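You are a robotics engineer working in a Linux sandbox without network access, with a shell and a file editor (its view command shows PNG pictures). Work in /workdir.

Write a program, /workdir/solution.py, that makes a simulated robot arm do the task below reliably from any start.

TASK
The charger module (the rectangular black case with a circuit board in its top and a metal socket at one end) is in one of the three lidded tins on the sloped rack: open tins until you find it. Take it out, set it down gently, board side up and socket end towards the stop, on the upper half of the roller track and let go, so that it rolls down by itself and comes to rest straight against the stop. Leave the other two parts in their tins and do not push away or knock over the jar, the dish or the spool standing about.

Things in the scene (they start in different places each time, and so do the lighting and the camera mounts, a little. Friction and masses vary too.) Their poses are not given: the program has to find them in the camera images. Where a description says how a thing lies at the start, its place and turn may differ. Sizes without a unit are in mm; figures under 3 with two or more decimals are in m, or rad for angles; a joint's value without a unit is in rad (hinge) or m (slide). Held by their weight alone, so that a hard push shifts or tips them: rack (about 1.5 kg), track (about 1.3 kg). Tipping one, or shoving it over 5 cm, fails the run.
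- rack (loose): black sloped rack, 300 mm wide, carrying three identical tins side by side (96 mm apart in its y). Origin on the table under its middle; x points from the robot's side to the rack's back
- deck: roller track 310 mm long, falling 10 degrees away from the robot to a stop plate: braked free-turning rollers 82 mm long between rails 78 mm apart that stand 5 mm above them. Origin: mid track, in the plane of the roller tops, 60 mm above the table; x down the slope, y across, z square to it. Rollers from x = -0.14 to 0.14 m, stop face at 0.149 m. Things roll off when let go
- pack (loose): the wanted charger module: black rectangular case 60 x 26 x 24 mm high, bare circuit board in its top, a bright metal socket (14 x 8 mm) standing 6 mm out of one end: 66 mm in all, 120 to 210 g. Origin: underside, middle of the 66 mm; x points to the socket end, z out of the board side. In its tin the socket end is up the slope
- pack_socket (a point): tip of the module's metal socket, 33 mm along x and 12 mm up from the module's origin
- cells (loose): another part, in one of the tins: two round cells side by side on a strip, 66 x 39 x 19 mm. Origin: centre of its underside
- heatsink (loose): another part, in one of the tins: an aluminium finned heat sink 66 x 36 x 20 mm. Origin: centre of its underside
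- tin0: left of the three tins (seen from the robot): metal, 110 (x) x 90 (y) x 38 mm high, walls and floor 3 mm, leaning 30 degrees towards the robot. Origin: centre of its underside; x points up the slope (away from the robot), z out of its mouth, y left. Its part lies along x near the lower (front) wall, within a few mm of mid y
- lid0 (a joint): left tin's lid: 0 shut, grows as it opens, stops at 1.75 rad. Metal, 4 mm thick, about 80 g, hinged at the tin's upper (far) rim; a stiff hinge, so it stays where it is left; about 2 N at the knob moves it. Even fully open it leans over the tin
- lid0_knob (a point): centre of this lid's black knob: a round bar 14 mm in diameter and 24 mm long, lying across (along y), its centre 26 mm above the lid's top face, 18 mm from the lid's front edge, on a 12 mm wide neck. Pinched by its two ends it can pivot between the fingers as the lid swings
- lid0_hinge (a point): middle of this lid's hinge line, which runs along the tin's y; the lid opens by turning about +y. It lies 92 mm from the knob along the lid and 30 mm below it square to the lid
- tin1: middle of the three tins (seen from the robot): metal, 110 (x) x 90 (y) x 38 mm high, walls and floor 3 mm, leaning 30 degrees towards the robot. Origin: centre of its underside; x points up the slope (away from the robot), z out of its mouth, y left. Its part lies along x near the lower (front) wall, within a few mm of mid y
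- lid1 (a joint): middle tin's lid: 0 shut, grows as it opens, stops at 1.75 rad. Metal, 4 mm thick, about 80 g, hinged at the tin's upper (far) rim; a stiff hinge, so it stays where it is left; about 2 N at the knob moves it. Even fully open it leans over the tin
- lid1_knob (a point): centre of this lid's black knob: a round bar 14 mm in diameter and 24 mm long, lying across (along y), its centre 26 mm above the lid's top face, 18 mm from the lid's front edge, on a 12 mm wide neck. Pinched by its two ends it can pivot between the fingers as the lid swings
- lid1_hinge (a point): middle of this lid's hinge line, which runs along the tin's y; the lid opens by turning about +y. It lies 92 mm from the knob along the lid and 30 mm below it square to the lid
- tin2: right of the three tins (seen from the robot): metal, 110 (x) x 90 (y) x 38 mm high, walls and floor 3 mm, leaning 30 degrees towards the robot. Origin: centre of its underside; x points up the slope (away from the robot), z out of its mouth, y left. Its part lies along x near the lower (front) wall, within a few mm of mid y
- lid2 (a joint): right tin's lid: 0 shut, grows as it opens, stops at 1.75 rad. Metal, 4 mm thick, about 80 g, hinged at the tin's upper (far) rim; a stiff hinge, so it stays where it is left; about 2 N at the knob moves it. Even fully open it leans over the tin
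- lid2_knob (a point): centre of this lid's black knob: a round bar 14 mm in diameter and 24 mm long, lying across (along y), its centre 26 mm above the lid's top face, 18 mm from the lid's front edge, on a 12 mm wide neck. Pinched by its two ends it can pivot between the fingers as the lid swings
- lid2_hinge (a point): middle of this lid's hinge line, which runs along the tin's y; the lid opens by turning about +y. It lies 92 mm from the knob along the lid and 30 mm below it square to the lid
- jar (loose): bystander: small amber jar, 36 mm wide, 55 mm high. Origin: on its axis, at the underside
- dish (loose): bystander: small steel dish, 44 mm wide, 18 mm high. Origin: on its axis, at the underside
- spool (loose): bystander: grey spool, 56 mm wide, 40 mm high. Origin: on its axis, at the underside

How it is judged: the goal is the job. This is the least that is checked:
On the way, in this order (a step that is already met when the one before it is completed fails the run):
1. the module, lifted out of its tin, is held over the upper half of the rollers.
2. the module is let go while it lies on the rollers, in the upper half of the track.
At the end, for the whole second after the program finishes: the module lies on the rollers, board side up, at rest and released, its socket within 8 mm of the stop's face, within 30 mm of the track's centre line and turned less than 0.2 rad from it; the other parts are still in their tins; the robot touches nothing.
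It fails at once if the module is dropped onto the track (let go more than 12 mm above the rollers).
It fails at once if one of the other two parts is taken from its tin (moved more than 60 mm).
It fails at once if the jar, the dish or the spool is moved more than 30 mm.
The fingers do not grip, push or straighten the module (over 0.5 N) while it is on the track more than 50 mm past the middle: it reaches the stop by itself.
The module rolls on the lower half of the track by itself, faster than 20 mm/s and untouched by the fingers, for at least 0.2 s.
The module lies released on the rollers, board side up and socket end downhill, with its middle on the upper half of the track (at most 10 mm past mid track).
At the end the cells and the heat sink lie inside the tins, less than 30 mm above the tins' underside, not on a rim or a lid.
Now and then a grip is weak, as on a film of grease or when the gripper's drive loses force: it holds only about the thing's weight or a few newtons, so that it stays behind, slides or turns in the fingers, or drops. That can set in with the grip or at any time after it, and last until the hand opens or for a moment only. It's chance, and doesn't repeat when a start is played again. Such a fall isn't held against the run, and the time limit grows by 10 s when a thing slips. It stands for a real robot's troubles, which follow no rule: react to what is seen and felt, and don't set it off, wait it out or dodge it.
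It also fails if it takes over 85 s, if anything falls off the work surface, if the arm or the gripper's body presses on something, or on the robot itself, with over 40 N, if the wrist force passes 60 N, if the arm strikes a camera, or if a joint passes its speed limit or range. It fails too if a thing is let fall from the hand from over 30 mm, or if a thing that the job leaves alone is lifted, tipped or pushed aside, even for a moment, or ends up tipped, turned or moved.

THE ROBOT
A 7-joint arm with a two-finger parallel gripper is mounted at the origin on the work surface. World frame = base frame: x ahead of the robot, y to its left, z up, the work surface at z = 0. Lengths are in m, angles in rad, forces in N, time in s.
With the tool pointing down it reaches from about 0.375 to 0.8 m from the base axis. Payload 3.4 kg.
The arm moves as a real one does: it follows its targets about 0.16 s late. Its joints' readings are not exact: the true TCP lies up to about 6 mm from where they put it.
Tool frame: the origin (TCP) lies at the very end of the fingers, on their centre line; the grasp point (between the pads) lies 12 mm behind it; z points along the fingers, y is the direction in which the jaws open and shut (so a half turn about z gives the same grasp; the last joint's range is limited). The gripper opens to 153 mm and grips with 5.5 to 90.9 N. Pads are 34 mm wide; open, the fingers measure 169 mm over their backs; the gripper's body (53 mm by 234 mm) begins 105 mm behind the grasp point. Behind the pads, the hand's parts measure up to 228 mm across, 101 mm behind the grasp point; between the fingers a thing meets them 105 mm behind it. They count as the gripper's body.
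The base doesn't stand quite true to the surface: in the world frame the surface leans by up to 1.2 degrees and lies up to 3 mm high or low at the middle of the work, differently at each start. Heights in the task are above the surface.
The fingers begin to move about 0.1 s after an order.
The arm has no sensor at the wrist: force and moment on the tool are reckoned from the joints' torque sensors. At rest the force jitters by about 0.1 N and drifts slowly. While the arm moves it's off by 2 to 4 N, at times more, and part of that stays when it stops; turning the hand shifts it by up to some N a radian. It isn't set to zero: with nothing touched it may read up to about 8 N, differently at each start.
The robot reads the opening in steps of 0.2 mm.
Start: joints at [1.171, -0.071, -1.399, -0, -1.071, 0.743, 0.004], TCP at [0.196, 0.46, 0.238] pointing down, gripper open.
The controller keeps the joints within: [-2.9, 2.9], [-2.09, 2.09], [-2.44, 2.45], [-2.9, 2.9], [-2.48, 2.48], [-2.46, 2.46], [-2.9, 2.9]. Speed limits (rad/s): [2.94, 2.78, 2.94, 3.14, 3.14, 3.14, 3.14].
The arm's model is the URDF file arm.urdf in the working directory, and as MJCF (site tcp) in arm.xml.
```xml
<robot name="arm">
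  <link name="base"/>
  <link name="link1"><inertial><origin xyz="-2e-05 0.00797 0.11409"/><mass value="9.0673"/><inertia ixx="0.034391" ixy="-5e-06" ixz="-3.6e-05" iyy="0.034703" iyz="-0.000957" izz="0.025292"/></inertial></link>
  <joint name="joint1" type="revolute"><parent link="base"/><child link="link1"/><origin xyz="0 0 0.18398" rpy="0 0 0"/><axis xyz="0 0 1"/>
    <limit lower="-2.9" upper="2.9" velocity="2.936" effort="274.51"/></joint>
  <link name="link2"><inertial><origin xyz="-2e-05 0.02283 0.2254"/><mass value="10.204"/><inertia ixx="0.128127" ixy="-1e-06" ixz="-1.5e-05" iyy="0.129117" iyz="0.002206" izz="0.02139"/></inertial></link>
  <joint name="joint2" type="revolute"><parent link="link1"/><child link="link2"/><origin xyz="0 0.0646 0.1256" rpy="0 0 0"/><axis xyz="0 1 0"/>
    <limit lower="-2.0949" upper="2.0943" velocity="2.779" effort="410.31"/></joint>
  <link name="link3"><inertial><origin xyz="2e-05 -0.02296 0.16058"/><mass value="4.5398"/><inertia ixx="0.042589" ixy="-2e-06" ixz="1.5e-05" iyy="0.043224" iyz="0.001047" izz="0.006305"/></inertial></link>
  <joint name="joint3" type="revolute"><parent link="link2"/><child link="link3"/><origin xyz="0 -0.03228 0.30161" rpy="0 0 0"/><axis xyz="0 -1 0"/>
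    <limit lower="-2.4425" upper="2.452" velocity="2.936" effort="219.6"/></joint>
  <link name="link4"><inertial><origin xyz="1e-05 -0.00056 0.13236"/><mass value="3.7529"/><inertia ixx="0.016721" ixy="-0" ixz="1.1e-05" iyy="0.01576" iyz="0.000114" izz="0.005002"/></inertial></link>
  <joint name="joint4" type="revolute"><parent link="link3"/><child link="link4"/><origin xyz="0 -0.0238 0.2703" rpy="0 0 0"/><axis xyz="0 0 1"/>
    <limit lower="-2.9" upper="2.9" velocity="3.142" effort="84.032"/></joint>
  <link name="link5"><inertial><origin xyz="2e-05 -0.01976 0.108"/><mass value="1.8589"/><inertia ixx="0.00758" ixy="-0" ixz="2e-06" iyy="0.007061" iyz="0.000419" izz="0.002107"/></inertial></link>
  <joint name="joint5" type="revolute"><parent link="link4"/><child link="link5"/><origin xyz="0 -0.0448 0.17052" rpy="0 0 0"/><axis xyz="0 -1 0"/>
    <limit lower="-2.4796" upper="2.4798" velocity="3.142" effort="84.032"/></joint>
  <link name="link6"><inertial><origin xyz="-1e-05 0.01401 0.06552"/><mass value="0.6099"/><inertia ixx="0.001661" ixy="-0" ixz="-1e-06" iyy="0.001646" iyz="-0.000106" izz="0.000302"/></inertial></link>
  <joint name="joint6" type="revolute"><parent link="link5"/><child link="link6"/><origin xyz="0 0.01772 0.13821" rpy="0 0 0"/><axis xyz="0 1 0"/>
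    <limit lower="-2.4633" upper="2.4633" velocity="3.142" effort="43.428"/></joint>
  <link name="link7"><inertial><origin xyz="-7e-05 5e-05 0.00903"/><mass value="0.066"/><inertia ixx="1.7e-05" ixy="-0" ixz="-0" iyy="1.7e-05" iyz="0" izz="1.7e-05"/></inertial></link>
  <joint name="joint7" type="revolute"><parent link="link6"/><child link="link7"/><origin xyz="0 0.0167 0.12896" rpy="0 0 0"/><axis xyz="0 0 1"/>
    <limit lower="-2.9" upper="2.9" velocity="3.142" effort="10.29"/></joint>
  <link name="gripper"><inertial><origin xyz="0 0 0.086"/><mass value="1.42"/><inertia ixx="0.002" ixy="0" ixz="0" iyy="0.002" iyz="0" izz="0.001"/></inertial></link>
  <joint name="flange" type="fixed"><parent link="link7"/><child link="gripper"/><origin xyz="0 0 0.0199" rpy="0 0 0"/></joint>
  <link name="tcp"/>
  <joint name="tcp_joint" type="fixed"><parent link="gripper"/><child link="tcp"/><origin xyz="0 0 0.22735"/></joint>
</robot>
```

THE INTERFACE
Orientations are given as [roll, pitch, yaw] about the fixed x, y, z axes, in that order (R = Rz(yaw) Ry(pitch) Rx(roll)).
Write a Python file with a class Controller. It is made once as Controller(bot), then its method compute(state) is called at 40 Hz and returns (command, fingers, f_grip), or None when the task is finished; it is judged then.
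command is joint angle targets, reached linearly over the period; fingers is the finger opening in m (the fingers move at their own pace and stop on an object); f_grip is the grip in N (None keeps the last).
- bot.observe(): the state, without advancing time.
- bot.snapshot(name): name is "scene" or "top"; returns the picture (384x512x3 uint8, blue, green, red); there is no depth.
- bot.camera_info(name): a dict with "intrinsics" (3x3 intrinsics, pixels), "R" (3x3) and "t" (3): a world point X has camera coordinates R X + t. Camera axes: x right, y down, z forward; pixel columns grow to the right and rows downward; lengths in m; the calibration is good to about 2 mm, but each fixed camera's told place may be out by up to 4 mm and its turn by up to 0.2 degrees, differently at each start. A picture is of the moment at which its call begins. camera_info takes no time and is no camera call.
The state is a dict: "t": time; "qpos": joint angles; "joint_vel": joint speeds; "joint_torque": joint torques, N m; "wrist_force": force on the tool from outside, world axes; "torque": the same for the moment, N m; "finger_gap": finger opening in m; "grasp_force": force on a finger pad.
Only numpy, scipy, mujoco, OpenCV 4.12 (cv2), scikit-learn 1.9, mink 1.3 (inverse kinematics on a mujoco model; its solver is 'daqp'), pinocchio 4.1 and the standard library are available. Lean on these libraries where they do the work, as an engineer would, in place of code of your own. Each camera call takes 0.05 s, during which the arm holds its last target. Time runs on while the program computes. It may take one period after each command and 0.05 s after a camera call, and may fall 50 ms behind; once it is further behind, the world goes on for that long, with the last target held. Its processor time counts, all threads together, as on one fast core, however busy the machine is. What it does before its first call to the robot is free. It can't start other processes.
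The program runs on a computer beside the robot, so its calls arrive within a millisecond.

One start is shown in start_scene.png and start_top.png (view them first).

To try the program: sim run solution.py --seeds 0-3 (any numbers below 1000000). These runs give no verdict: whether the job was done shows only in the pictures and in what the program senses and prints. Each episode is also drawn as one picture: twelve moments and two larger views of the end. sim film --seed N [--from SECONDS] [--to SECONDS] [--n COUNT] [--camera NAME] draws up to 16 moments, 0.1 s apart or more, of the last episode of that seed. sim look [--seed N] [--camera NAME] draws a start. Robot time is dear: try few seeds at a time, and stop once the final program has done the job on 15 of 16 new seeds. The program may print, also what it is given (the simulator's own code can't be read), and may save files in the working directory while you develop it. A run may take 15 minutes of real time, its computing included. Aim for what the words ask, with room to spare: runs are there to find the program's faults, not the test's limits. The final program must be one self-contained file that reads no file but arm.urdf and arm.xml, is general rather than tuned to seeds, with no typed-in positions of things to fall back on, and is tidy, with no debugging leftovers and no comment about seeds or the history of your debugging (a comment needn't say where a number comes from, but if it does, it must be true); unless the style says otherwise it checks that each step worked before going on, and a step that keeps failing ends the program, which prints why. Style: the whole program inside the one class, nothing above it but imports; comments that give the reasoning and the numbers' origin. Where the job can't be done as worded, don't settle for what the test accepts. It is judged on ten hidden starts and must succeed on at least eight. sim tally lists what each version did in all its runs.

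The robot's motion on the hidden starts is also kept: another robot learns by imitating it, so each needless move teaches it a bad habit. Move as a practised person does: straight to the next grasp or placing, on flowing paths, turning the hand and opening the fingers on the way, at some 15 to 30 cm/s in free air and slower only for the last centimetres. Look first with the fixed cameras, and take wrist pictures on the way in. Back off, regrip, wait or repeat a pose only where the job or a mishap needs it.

View /workdir/start_scene.png

View /workdir/start_top.png

```bash
cd /workdir; ls -la; cat arm.xml; sim --help; nproc; python -V
```

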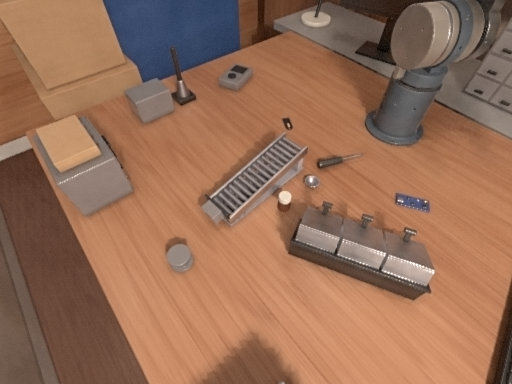

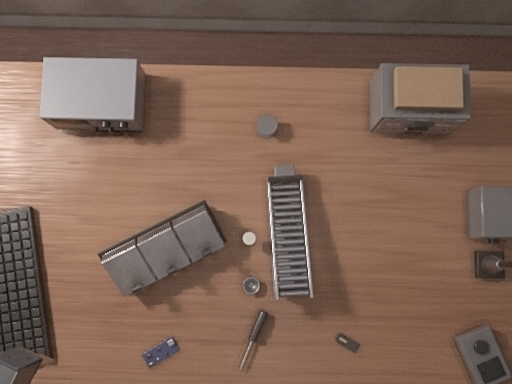

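```text
total 536
drwxr-xr-x  3 agent agent   4096 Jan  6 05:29 .
drwxr-xr-x 23 root  root    4096 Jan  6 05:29 ..
-rw-r--r--  1 agent agent   3488 Jan  1  1970 arm.urdf
-rw-r--r--  1 agent agent   2423 Jan  1  1970 arm.xml
drwxr-xr-x  2 agent agent   4096 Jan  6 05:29 pics
-rw-r--r--  1 agent agent 268731 Jan  1  1970 start_scene.png
-rw-r--r--  1 agent agent 257469 Jan  1  1970 start_top.png
<mujoco model="arm">
  <compiler angle="radian" eulerseq="XYZ"/>
  <worldbody>
    <body name="link1" pos="0 0 0.18398" euler="0 0 0">
      <joint name="joint1" axis="0 0 1" range="-2.9 2.9" armature="11.5"/>
      <inertial pos="-2e-05 0.00797 0.11409" mass="9.0673" fullinertia="0.034391 0.034703 0.025292 -5e-06 -3.6e-05 -0.000957"/>
      <body name="link2" pos="0 0.0646 0.1256" euler="0 0 0">
        <joint name="joint2" axis="0 1 0" range="-2.0949 2.0943" armature="19.7"/>
        <inertial pos="-2e-05 0.02283 0.2254" mass="10.204" fullinertia="0.128127 0.129117 0.02139 -1e-06 -1.5e-05 0.002206"/>
        <body name="link3" pos="0 -0.03228 0.30161" euler="0 0 0">
          <joint name="joint3" axis="0 -1 0" range="-2.4425 2.452" armature="10.8"/>
          <inertial pos="2e-05 -0.02296 0.16058" mass="4.5398" fullinertia="0.042589 0.043224 0.006305 -2e-06 1.5e-05 0.001047"/>
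          <body name="link4" pos="0 -0.0238 0.2703" euler="0 0 0">
            <joint name="joint4" axis="0 0 1" range="-2.9 2.9" armature="1.33"/>
            <inertial pos="1e-05 -0.00056 0.13236" mass="3.7529" fullinertia="0.016721 0.01576 0.005002 -0 1.1e-05 0.000114"/>
            <body name="link5" pos="0 -0.0448 0.17052" euler="0 0 0">
              <joint name="joint5" axis="0 -1 0" range="-2.4796 2.4798" armature="0.683"/>
              <inertial pos="2e-05 -0.01976 0.108" mass="1.8589" fullinertia="0.00758 0.007061 0.002107 -0 2e-06 0.000419"/>
              <body name="link6" pos="0 0.01772 0.13821" euler="0 0 0">
                <joint name="joint6" axis="0 1 0" range="-2.4633 2.4633" armature="0.244"/>
                <inertial pos="-1e-05 0.01401 0.06552" mass="0.6099" fullinertia="0.001661 0.001646 0.000302 -0 -1e-06 -0.000106"/>
                <body name="link7" pos="0 0.0167 0.12896" euler="0 0 0">
                  <joint name="joint7" axis="0 0 1" range="-2.9 2.9" armature="0.0309"/>
                  <inertial pos="-7e-05 5e-05 0.00903" mass="0.066" fullinertia="1.7e-05 1.7e-05 1.7e-05 -0 -0 0"/>
                  <body name="gripper" pos="0 0 0.0199" euler="0 0 0">
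                    <inertial pos="0 0 0.086" mass="1.42" diaginertia="0.002 0.002 0.001"/>
                    <site name="tcp" pos="0 0 0.22735"/>
                  </body>
                </body>
              </body>
            </body>
          </body>
        </body>
      </body>
    </body>
  </worldbody>
</mujoco>usage: sim [-h] {run,look,film,tally} ...

positional arguments:
  {run,look,film,tally}

options:
  -h, --help            show this help message and exit
4
Python 3.13.15
```

```bash
cd /workdir; for c in run look film tally; do sim $c --help; done; ls pics; sim look --seed 1; ls pics
```

```text
usage: sim run [-h] [--seeds SEEDS] [--film] program

positional arguments:
  program

options:
  -h, --help     show this help message and exit
  --seeds SEEDS
  --film
usage: sim look [-h] [--seed SEED] [--camera CAMERA]

options:
  -h, --help       show this help message and exit
  --seed SEED
  --camera CAMERA
usage: sim film [-h] [--seed SEED] [--from START] [--to STOP] [--n N]
                [--camera CAMERA]

options:
  -h, --help       show this help message and exit
  --seed SEED
  --from START
  --to STOP
  --n N
  --camera CAMERA
usage: sim tally [-h] [program]

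positional arguments:
  program

options:
  -h, --help  show this help message and exit
picture: /workdir/pics/look_1.png
look_1.png
```

View /workdir/pics/look_1.png

```bash
cd /workdir; python -c "
import cv2
for n,b in (('scene',(180,120,450,310)),('top',(80,150,350,340))):
    im=cv2.imread(f'start_{n}.png'); print(im.shape)
    cv2.imwrite(f'pics/z_{n}.png',cv2.resize(im[b[1]:b[3],b[0]:b[2]],None,fx=5,fy=5,interpolation=cv2.INTER_CUBIC))
"
```

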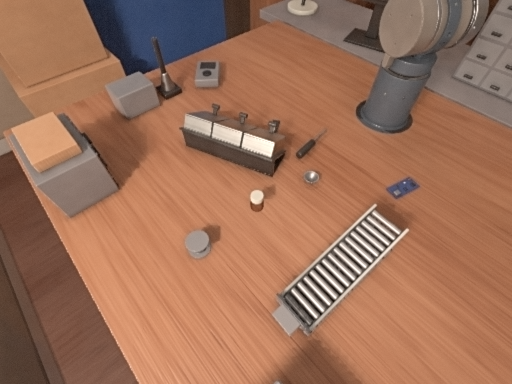

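```text
(384, 512, 3)
(384, 512, 3)
```

View /workdir/pics/z_scene.png

View /workdir/pics/z_top.png

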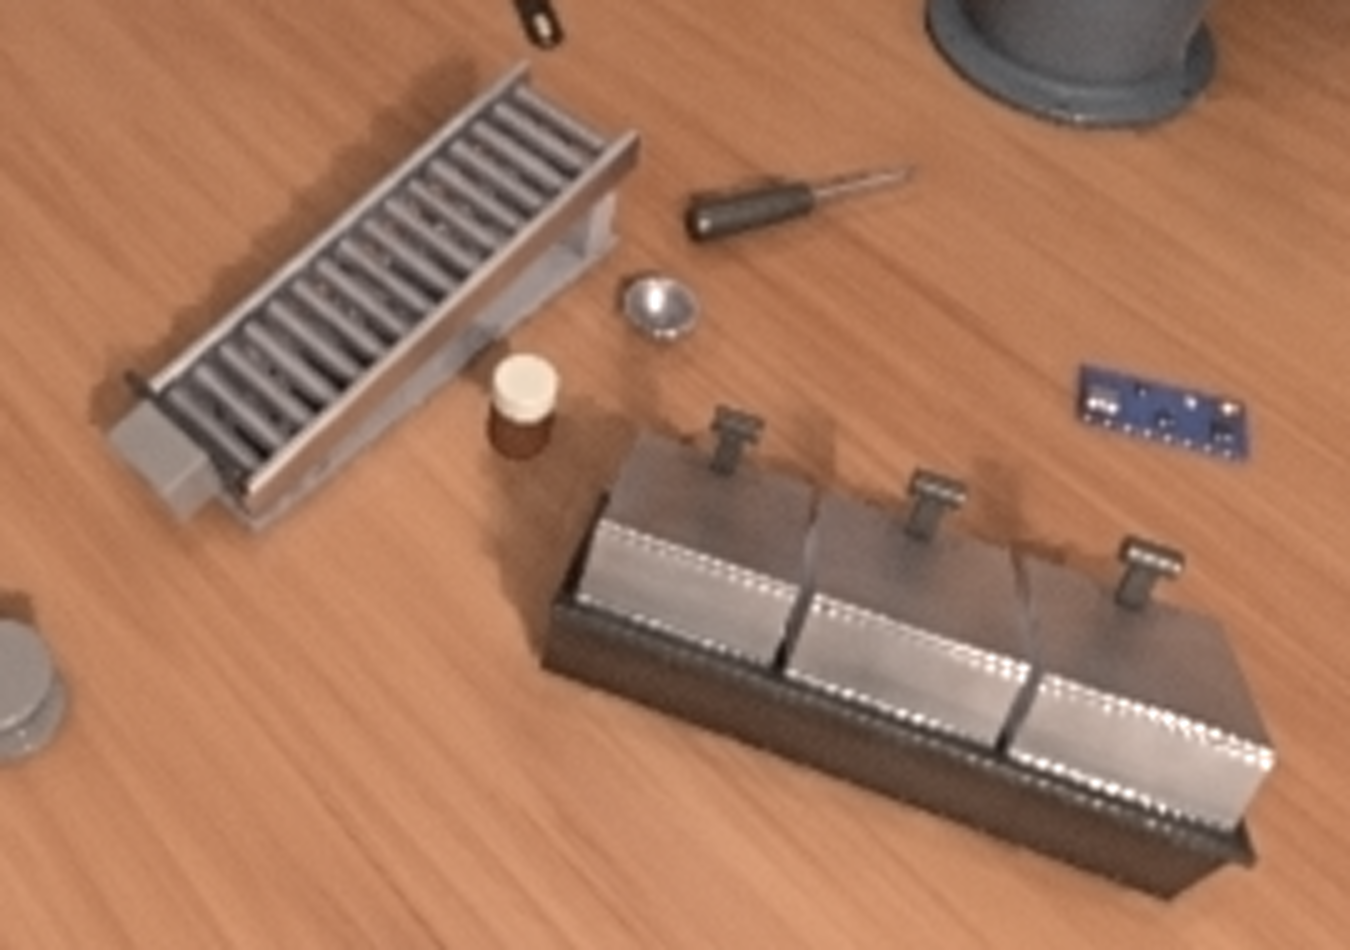

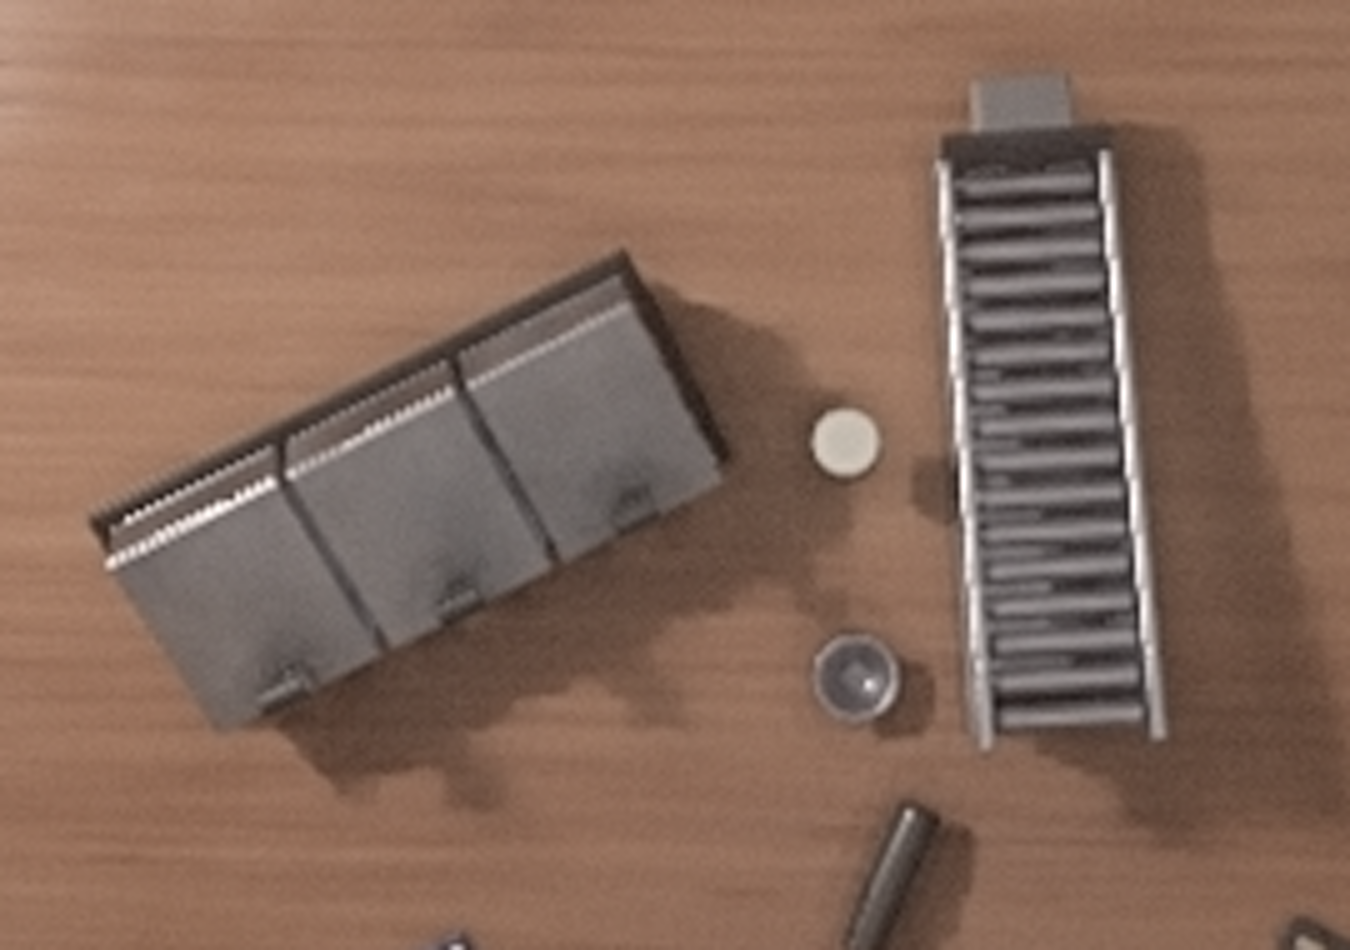

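```bash
cd /workdir; mkdir -p data; cat > dump.py <<'E'
import numpy as np, pickle, os, time
class Controller:
    def __init__(s,bot):
        s.bot=bot
    def compute(s,state):
        d={'state':state}
        for n in ('scene','top'):
            d[n]=[s.bot.snapshot(n) for _ in range(2)]; d[n+'_info']=s.bot.camera_info(n)
        k=len(os.listdir('data'))
        pickle.dump(d,open(f'data/s_{time.time():.3f}.pkl','wb'))
        print(k,state,d['top_info'],d['scene_info'])
        return None
E
time sim run dump.py --seeds 0-1; ls data pics
```

```text
seed 0: ran (1.5 s)
  peaks (forces smoothed over 0.04 s; joint_speed as a share of its limit): {'wrist_N': 0.04, 'joint_speed': 0.0}
  printed:
    1 {'t': 0.0, 'qpos': array([ 1.17068371e+00, -7.04807478e-02, -1.39858336e+00,  8.76953010e-05,
           -1.07124214e+00,  7.42731844e-01,  3.73316787e-03]), 'joint_vel': array([-1.32895830e-03, -5.22779407e-04, -9.98704783e-04, -1.01759890e-04,
            8.56540641e-04,  2.11081656e-03,  9.86144021e-05]), 'joint_torque': array([  0.2323961 , -39.48255315,  44.05579572,  -1.5648168 ,
             2.48736892,   0.79436939,   0.15616406]), 'wrist_force': array([ 1.78900254,  1.70456888, -2.74454635]), 'torque': array([ 0.3696535 , -0.20467647,  0.11276407]), 'grasp_force': 0.0, 'finger_gap': 0.152886} {'intrinsics': array([[525.12342336,   0.        , 254.80155095],
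           [  0.        , 525.12342336, 202.91969129],
           [  0.        ,   0.        ,   1.        ]]), 'R': array([[-0.00591047, -0.99993822, -0.00941427],
           [-0.99137144,  0.00709215, -0.1308907 ],
           [ 0.13094938,  0.00855941, -0.9913521 ]]), 't': array([-0.01409117,  0.62616192,  1.28718847])} {'intrinsics': array([[274.89006885,   0.        , 257.4694173 ],
           [  0.        , 274.89006885, 195.67905328],
           [  0.        ,   0.        ,   1.        ]]), 'R': array([[-0.7796699 ,  0.62603993,  0.01374203],
           [ 0.50657839,  0.6434889 , -0.57384699],
           [-0.36809398, -0.44044981, -0.81884723]]), 't': array([ 0.47467911, -0.25725354,  0.99257447])}
seed 1: ran (1.5 s)
  peaks (forces smoothed over 0.04 s; joint_speed as a share of its limit): {'wrist_N': 0.02, 'joint_speed': 0.0}
  printed:
    0 {'t': 0.0, 'qpos': array([ 1.17071174e+00, -7.04710679e-02, -1.39952292e+00,  7.30141500e-05,
           -1.07123793e+00,  7.42798871e-01,  3.69093818e-03]), 'joint_vel': array([-0.00107112, -0.00011799,  0.00127582,  0.00103805,  0.0003441 ,
            0.00067529,  0.00042351]), 'joint_torque': array([ -0.3530345 , -37.01769556,  42.13617634,  -1.20076646,
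             4.13605808,  -0.42937276,   0.17743398]), 'wrist_force': array([-0.22519299, -2.86125797, -0.74107345]), 'torque': array([-0.02313218, -0.04180921,  0.14074461]), 'grasp_force': 0.0, 'finger_gap': 0.152886} {'intrinsics': array([[525.12342336,   0.        , 254.80155095],
           [  0.        , 525.12342336, 202.91969129],
           [  0.        ,   0.        ,   1.        ]]), 'R': array([[-0.0201077 , -0.99979708, -0.00121824],
           [-0.99224731,  0.0201053 , -0.12264201],
           [ 0.12264161, -0.00125725, -0.99245023]]), 't': array([0.00781915, 0.62528514, 1.31379217])} {'intrinsics': array([[274.89006885,   0.        , 257.4694173 ],
           [  0.        , 274.89006885, 195.67905328],
           [  0.        ,   0.        ,   1.        ]]), 'R': array([[-0.7405358 ,  0.6718165 ,  0.0164112 ],
           [ 0.53450621,  0.60363069, -0.59155144],
           [-0.40732032, -0.42929313, -0.80610022]]), 't': array([ 0.44401819, -0.28346054,  0.97539287])}
2 run
data:
s_1799213410.940.pkl
s_1799213411.587.pkl

pics:
look_1.png
z_scene.png
z_top.png

real	0m4.056s
user	0m0.029s
sys	0m0.004s
```

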